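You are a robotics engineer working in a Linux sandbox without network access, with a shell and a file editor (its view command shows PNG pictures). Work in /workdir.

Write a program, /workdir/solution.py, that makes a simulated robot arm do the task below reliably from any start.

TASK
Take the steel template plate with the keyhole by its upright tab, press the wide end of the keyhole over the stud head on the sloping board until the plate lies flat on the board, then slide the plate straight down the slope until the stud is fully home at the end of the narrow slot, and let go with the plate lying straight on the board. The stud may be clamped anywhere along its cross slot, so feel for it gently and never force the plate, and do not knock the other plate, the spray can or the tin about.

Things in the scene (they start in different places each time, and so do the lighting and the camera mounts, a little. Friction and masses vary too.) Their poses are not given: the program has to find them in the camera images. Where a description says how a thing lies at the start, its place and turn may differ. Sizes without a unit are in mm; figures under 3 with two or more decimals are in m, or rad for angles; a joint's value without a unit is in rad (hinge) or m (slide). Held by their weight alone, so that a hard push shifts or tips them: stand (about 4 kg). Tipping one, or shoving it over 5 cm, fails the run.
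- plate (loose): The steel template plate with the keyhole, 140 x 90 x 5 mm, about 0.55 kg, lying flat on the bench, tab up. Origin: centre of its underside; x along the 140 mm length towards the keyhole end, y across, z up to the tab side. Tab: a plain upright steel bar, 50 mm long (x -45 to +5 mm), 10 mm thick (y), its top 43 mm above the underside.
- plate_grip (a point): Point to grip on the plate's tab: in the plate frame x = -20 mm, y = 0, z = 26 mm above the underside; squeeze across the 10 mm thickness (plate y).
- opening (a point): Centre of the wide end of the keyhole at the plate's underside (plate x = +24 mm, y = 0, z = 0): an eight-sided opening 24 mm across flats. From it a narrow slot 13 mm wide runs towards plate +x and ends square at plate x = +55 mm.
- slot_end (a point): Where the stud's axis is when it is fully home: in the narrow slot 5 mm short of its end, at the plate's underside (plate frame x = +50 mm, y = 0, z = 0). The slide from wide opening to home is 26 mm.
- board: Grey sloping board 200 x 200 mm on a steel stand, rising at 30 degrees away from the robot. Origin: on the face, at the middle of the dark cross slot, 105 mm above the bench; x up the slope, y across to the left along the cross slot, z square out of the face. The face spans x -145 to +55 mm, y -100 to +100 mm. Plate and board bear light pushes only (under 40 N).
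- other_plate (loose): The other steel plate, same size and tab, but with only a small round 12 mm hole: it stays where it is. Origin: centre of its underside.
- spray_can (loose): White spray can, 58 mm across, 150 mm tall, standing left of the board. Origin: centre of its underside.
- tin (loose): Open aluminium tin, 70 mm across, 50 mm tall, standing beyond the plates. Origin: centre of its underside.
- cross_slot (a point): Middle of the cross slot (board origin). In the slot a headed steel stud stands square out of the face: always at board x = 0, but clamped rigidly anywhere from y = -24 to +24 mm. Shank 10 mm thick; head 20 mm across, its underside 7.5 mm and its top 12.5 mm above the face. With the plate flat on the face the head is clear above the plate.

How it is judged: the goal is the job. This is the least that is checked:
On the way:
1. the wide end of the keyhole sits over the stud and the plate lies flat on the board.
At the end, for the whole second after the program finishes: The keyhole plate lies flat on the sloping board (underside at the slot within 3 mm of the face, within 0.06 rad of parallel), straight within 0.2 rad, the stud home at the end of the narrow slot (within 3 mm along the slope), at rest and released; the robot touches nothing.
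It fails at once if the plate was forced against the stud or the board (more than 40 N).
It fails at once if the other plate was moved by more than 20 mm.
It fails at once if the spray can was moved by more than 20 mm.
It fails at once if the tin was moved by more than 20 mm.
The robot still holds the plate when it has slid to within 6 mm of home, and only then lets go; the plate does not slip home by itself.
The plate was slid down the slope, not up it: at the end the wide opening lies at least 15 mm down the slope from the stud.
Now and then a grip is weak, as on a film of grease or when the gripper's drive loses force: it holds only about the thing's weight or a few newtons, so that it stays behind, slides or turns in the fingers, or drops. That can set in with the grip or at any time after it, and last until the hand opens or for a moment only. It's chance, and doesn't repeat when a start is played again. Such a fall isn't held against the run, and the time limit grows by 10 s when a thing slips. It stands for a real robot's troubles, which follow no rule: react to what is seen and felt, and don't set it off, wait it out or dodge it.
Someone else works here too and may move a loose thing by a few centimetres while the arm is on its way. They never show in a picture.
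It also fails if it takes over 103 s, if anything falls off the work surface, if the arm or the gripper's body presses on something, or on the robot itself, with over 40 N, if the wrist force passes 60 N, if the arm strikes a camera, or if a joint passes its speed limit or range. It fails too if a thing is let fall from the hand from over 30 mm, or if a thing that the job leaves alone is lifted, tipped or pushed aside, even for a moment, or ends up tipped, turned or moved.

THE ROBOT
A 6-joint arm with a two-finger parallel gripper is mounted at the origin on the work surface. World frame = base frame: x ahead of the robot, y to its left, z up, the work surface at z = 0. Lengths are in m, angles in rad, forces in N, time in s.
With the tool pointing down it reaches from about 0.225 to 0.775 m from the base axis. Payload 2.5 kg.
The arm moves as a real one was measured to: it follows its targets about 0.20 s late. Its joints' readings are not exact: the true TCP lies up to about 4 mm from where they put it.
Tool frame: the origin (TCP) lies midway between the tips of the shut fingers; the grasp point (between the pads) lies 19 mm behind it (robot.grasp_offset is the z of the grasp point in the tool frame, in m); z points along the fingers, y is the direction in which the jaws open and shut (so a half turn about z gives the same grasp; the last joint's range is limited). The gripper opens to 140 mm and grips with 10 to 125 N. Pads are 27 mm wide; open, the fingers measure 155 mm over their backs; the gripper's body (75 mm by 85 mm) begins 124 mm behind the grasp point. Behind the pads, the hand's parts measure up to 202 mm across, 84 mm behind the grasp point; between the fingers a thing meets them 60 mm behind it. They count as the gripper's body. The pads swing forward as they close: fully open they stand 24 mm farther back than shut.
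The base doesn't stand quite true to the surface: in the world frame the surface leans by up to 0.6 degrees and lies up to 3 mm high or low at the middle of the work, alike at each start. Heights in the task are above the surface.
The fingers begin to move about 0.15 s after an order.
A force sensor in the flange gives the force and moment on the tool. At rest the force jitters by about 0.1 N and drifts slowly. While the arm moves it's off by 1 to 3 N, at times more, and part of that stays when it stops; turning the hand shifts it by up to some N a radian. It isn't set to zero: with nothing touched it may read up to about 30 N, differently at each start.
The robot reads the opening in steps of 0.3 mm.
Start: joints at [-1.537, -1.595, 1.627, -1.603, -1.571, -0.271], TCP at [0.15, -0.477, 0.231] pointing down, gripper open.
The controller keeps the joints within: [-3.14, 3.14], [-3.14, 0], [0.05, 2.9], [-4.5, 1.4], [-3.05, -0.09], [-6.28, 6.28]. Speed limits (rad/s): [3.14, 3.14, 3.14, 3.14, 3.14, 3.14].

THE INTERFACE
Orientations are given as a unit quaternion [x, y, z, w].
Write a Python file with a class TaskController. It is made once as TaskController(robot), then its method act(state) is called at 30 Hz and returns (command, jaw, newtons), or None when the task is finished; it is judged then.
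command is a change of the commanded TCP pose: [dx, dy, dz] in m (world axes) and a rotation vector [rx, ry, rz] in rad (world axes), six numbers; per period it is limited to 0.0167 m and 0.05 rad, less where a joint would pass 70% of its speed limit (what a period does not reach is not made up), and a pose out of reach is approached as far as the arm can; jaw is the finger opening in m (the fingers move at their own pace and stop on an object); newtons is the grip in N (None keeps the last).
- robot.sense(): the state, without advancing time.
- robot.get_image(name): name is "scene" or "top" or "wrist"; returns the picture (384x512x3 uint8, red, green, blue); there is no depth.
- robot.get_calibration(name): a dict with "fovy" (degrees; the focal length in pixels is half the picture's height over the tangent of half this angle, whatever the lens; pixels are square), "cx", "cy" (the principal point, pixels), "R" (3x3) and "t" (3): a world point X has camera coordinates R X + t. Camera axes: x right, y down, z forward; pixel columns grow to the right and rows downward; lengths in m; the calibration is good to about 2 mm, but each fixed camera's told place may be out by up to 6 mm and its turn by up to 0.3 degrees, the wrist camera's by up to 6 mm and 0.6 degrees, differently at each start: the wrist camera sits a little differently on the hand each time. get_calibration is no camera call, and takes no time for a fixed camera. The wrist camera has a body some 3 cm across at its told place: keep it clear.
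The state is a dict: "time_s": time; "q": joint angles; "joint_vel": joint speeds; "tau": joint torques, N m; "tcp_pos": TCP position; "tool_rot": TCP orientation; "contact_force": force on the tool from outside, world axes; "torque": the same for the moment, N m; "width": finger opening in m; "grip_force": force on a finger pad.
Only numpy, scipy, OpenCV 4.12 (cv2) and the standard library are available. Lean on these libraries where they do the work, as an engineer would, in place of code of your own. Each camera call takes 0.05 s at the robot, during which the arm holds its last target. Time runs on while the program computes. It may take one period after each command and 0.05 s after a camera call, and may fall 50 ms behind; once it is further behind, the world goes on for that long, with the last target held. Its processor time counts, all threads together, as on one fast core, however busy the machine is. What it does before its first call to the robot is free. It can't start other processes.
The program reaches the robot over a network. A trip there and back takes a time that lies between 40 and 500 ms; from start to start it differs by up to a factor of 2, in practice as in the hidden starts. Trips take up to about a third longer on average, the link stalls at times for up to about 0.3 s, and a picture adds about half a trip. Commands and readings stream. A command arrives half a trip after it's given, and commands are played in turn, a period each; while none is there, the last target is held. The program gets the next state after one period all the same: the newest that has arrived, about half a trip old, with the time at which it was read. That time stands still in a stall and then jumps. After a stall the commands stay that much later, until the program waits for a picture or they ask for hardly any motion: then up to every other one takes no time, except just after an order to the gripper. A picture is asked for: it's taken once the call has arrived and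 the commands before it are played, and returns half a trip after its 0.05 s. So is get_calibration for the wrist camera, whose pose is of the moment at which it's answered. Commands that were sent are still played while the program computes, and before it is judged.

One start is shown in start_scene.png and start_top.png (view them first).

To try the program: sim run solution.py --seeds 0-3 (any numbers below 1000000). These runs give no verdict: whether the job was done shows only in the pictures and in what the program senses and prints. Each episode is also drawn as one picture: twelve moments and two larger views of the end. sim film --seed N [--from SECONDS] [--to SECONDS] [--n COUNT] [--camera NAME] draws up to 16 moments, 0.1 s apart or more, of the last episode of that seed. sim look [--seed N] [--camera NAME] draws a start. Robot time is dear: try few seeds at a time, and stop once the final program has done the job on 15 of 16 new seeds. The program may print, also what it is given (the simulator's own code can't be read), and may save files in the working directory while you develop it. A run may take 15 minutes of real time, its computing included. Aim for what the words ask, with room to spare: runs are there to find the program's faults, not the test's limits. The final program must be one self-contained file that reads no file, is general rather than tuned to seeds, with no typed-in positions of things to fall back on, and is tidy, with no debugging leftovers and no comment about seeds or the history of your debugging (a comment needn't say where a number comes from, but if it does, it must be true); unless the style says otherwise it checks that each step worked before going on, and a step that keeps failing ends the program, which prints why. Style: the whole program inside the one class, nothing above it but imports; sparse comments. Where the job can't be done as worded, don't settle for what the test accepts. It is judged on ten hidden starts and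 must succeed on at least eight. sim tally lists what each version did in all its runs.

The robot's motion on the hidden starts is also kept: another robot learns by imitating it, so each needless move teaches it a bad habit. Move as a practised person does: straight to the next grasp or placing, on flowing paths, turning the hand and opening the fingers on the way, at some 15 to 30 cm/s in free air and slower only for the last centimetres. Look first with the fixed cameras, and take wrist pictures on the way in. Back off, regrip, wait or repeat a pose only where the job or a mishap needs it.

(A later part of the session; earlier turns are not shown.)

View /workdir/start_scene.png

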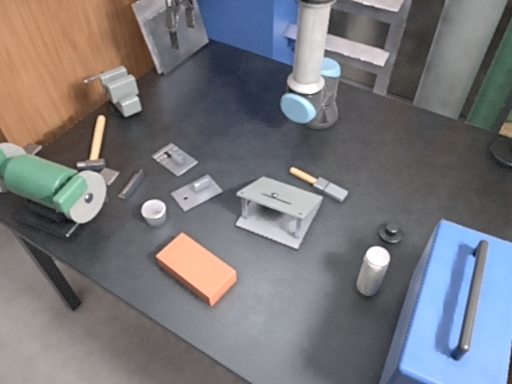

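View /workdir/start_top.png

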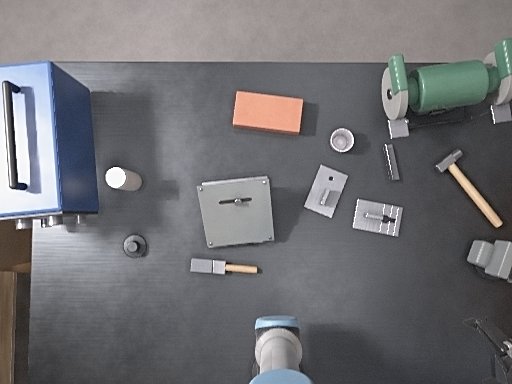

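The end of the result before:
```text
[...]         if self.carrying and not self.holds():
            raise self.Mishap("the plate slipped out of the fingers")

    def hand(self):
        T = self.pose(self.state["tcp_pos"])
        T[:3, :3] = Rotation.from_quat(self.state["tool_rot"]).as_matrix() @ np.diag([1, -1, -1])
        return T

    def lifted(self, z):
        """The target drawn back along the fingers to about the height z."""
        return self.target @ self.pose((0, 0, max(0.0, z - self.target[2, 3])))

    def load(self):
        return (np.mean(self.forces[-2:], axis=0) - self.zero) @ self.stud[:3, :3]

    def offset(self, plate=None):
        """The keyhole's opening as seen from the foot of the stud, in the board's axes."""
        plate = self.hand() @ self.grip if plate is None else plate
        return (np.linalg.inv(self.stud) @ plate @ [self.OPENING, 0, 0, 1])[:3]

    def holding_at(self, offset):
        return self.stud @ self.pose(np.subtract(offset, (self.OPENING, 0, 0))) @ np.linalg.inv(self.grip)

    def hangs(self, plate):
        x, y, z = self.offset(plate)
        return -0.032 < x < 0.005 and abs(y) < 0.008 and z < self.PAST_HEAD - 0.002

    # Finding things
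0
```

```bash
cd /workdir; sim run solution.py --seeds 100-107
```

```text
seed 100: ran (21.91 s, 0.34 s of it while the program computed)
  peaks (forces smoothed over 0.04 s; joint_speed as a share of its limit): {'wrist_N': 13.1, 'joint_speed': 0.37}
  printed:
    The plate is home.
seed 101: ran (24.16 s, 0.36 s of it while the program computed)
  peaks (forces smoothed over 0.04 s; joint_speed as a share of its limit): {'wrist_N': 9.95, 'joint_speed': 0.46}
  printed:
    The plate is home.
seed 102: ran (19.97 s, 0.33 s of it while the program computed)
  peaks (forces smoothed over 0.04 s; joint_speed as a share of its limit): {'wrist_N': 7.91, 'joint_speed': 0.34}; upsets: ['plate was moved 26 mm at 1.7 s']
  printed:
    The plate is home.
seed 103: ran (26.67 s, 0.36 s of it while the program computed)
  peaks (forces smoothed over 0.04 s; joint_speed as a share of its limit): {'wrist_N': 9.85, 'joint_speed': 0.44}; upsets: ['plate was moved 18 mm at 1.9 s']
  printed:
    6.4 s: the plate slipped out of the fingers
    The plate is home.
seed 104: ran (23.07 s, 0.31 s of it while the program computed)
  peaks (forces smoothed over 0.04 s; joint_speed as a share of its limit): {'wrist_N': 7.17, 'joint_speed': 0.58}
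  printed:
    The plate is home.
seed 105: ran (21.51 s, 0.31 s of it while the program computed)
  peaks (forces smoothed over 0.04 s; joint_speed as a share of its limit): {'wrist_N': 10.64, 'joint_speed': 0.43}; upsets: ['plate was moved 29 mm at 2.7 s']
  printed:
    The plate is home.
seed 106: ran (22.57 s, 0.33 s of it while the program computed)
  peaks (forces smoothed over 0.04 s; joint_speed as a share of its limit): {'wrist_N': 10.51, 'joint_speed': 0.46}
  printed:
    The plate is home.
seed 107: ran (20.53 s, 0.34 s of it while the program computed)
  peaks (forces smoothed over 0.04 s; joint_speed as a share of its limit): {'wrist_N': 15.09, 'joint_speed': 0.35}
  printed:
    The plate is home.
seed 100 drawn, picture: /workdir/pics/film_38_100.png
seed 101 drawn, picture: /workdir/pics/film_38_101.png
seed 102 drawn, picture: /workdir/pics/film_38_102.png
seed 103 drawn, picture: /workdir/pics/film_38_103.png
seed 104 drawn, picture: /workdir/pics/film_38_104.png
seed 105 drawn, picture: /workdir/pics/film_38_105.png
seed 106 drawn, picture: /workdir/pics/film_38_106.png
seed 107 drawn, picture: /workdir/pics/film_38_107.png
8 run
```

View /workdir/pics/film_38_103.png

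```bash
cd /workdir; sim run solution.py --seeds 108-115; sim tally | tail -4
```

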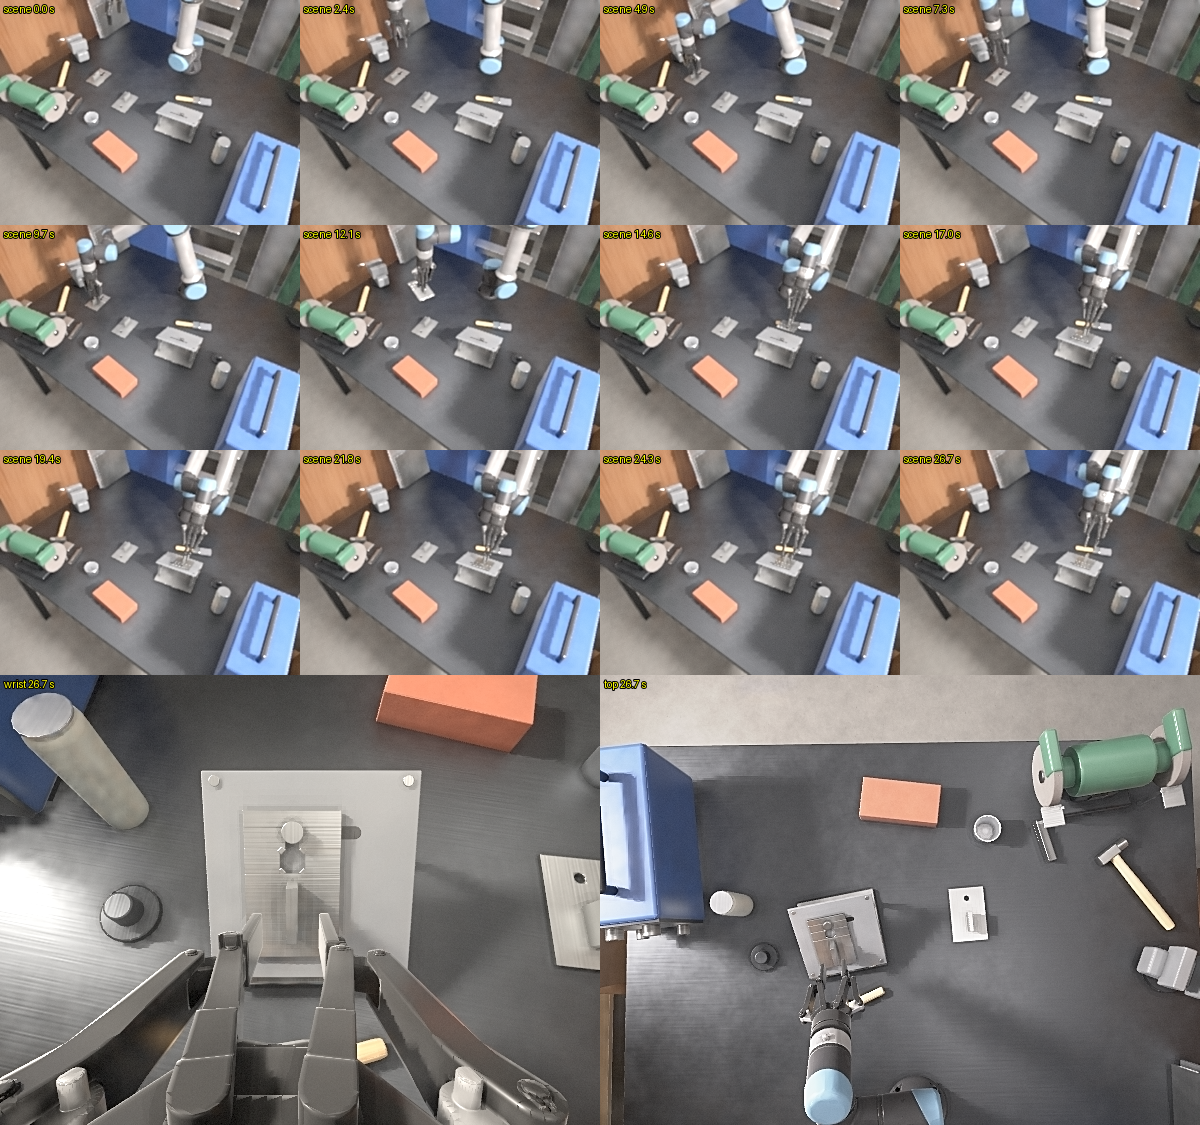

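```text
seed 108: ran (24.13 s, 0.33 s of it while the program computed)
  peaks (forces smoothed over 0.04 s; joint_speed as a share of its limit): {'wrist_N': 13.22, 'joint_speed': 0.26}; upsets: ['plate was moved 27 mm at 2.3 s']
  printed:
    6.1 s: the plate slipped out of the fingers
    The plate is home.
seed 109: ran (22.54 s, 0.33 s of it while the program computed)
  peaks (forces smoothed over 0.04 s; joint_speed as a share of its limit): {'wrist_N': 9.73, 'joint_speed': 0.5}
  printed:
    The plate is home.
seed 110: ran (22.97 s, 0.33 s of it while the program computed)
  peaks (forces smoothed over 0.04 s; joint_speed as a share of its limit): {'wrist_N': 14.1, 'joint_speed': 0.44}
  printed:
    The plate is home.
seed 111: ran (21.7 s, 0.35 s of it while the program computed)
  peaks (forces smoothed over 0.04 s; joint_speed as a share of its limit): {'wrist_N': 10.71, 'joint_speed': 0.36}
  printed:
    The plate is home.
seed 112: ran (21.0 s, 0.33 s of it while the program computed)
  peaks (forces smoothed over 0.04 s; joint_speed as a share of its limit): {'wrist_N': 7.25, 'joint_speed': 0.27}
  printed:
    The plate is home.
seed 113: ran (27.36 s, 0.32 s of it while the program computed)
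  peaks (forces smoothed over 0.04 s; joint_speed as a share of its limit): {'wrist_N': 10.38, 'joint_speed': 0.37}
  printed:
    6.8 s: the plate slipped out of the fingers
    The plate is home.
seed 114: ran (20.23 s, 0.34 s of it while the program computed)
  peaks (forces smoothed over 0.04 s; joint_speed as a share of its limit): {'wrist_N': 15.5, 'joint_speed': 0.39}
  printed:
    The plate is home.
seed 115: ran (20.37 s, 0.35 s of it while the program computed)
  peaks (forces smoothed over 0.04 s; joint_speed as a share of its limit): {'wrist_N': 11.04, 'joint_speed': 0.29}
  printed:
    The plate is home.
seed 108 drawn, picture: /workdir/pics/film_46_108.png
seed 109 drawn, picture: /workdir/pics/film_46_109.png
seed 110 drawn, picture: /workdir/pics/film_46_110.png
seed 111 drawn, picture: /workdir/pics/film_46_111.png
seed 112 drawn, picture: /workdir/pics/film_46_112.png
seed 113 drawn, picture: /workdir/pics/film_46_113.png
seed 114 drawn, picture: /workdir/pics/film_46_114.png
seed 115 drawn, picture: /workdir/pics/film_46_115.png
8 run
version 7, dev.py: 5 runs, on seeds 4-8; peak wrist force 10 N, highest fall 129 mm, largest shift of a thing to be left alone 218 mm
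version 8, dev.py: 4 runs, on seeds 4,6-8; peak wrist force 44 N, highest fall 1 mm, largest shift of a thing to be left alone 0 mm
version 9, dev.py: 4 runs, on seeds 4,6-8; peak wrist force 42 N, highest fall 79 mm, largest shift of a thing to be left alone 102 mm
version 10, solution.py as it stands: 16 runs, on seeds 100-115; peak wrist force 16 N, highest fall 0 mm, largest shift of a thing to be left alone 0 mm
```

```bash
cd /workdir; python3 -c "
import cv2,numpy as np,glob
a=[cv2.imread(glob.glob(f'pics/film_*_{s}.png')[0])[740:1010,160:460] for s in range(100,116)]
a=[cv2.resize(x,None,fx=1.3,fy=1.3,interpolation=cv2.INTER_CUBIC) for x in a]
cv2.imwrite('m.png',np.vstack([np.hstack(a[i:i+4]) for i in range(0,16,4)]))"; sim film --seed 6 --from 7.3 --to 9.5 --n 12 --camera top; sim tally
```

View /workdir/m.png

View /workdir/pics/part_2_6.png

```text
picture: /workdir/pics/part_2_6.png
version 1, grab.py: 4 runs, on seeds 0-3; peak wrist force 0 N, highest fall 0 mm, largest shift of a thing to be left alone 0 mm
version 2, p1.py: 2 runs, on seeds 2-3; peak wrist force 62 N, highest fall 0 mm, largest shift of a thing to be left alone 0 mm
version 3, dev.py: 2 runs, on seeds 2-3; peak wrist force 0 N, highest fall 0 mm, largest shift of a thing to be left alone 0 mm
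version 4, dev.py: 1 runs, on seeds 3; peak wrist force 11 N, highest fall 0 mm, largest shift of a thing to be left alone 0 mm
version 5, dev.py: 2 runs, on seeds 2-3; peak wrist force 15 N, highest fall 1 mm, largest shift of a thing to be left alone 0 mm
version 6, dev.py: 6 runs, on seeds 4-9; peak wrist force 14 N, highest fall 0 mm, largest shift of a thing to be left alone 0 mm
version 7, dev.py: 5 runs, on seeds 4-8; peak wrist force 10 N, highest fall 129 mm, largest shift of a thing to be left alone 218 mm
version 8, dev.py: 4 runs, on seeds 4,6-8; peak wrist force 44 N, highest fall 1 mm, largest shift of a thing to be left alone 0 mm
version 9, dev.py: 4 runs, on seeds 4,6-8; peak wrist force 42 N, highest fall 79 mm, largest shift of a thing to be left alone 102 mm
version 10, solution.py as it stands: 16 runs, on seeds 100-115; peak wrist force 16 N, highest fall 0 mm, largest shift of a thing to be left alone 0 mm
```

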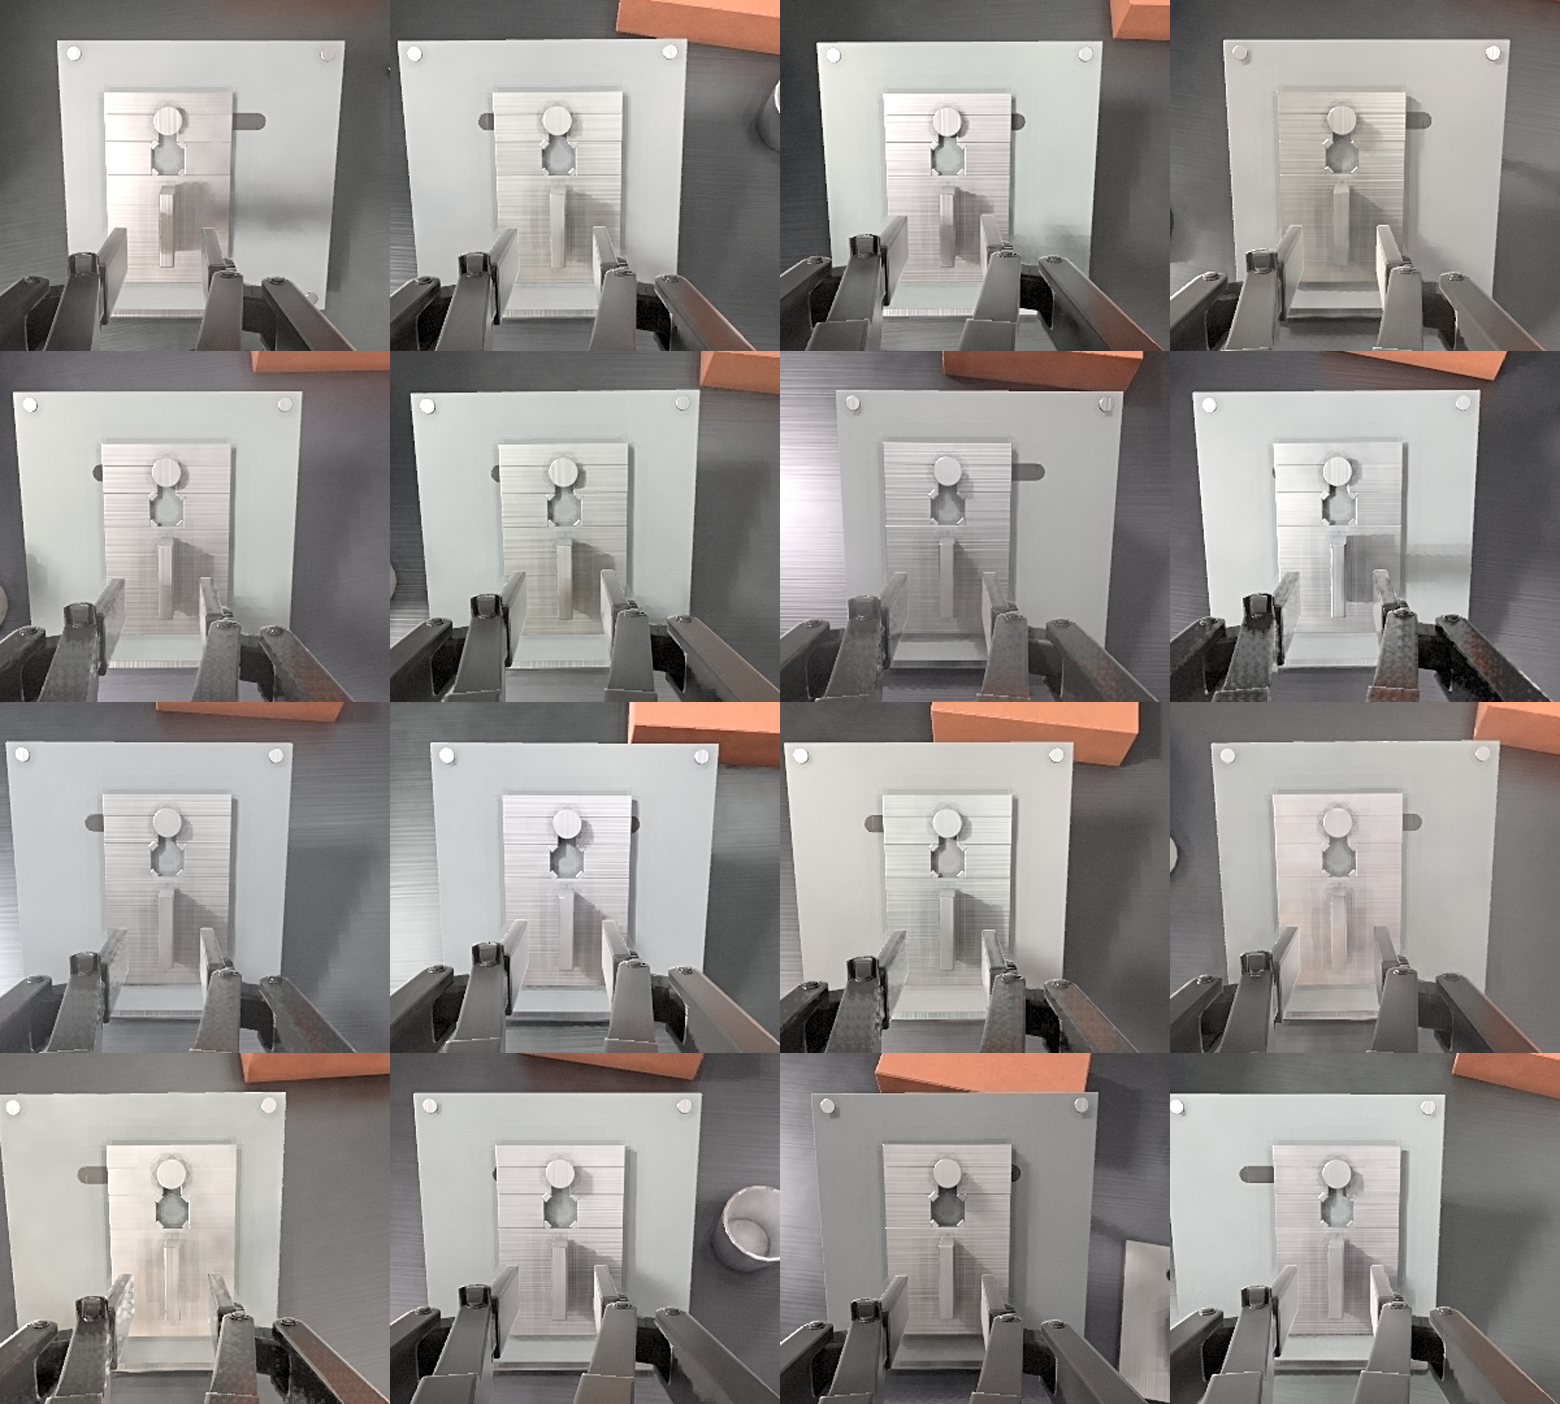

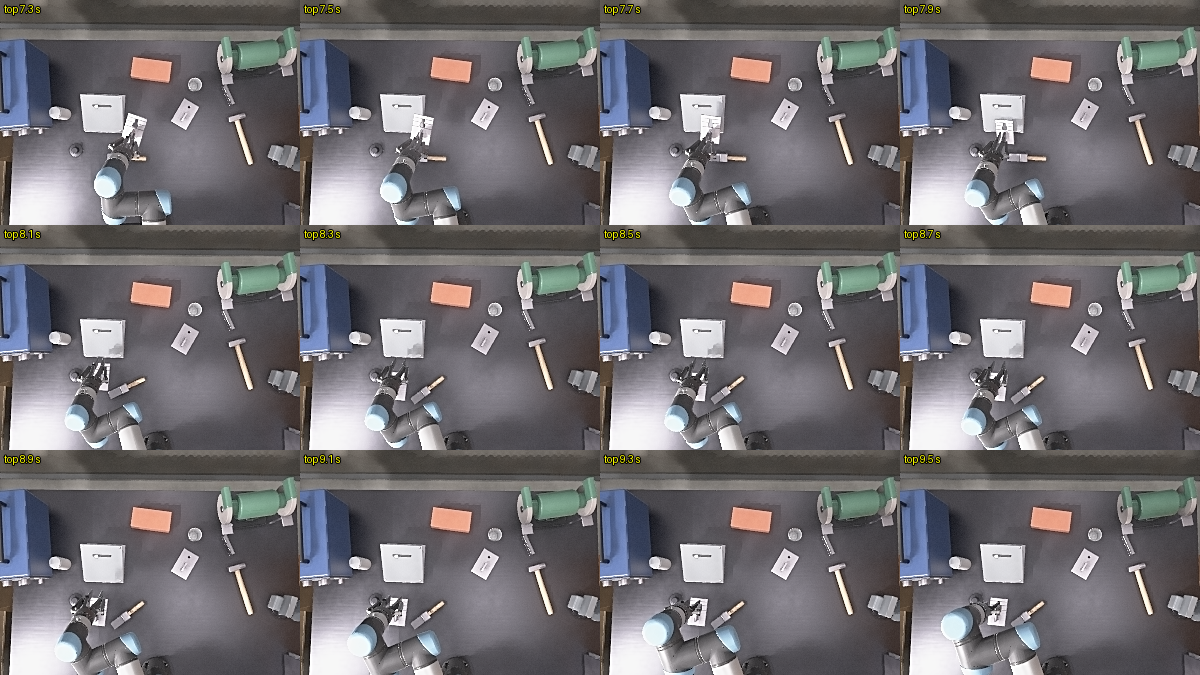

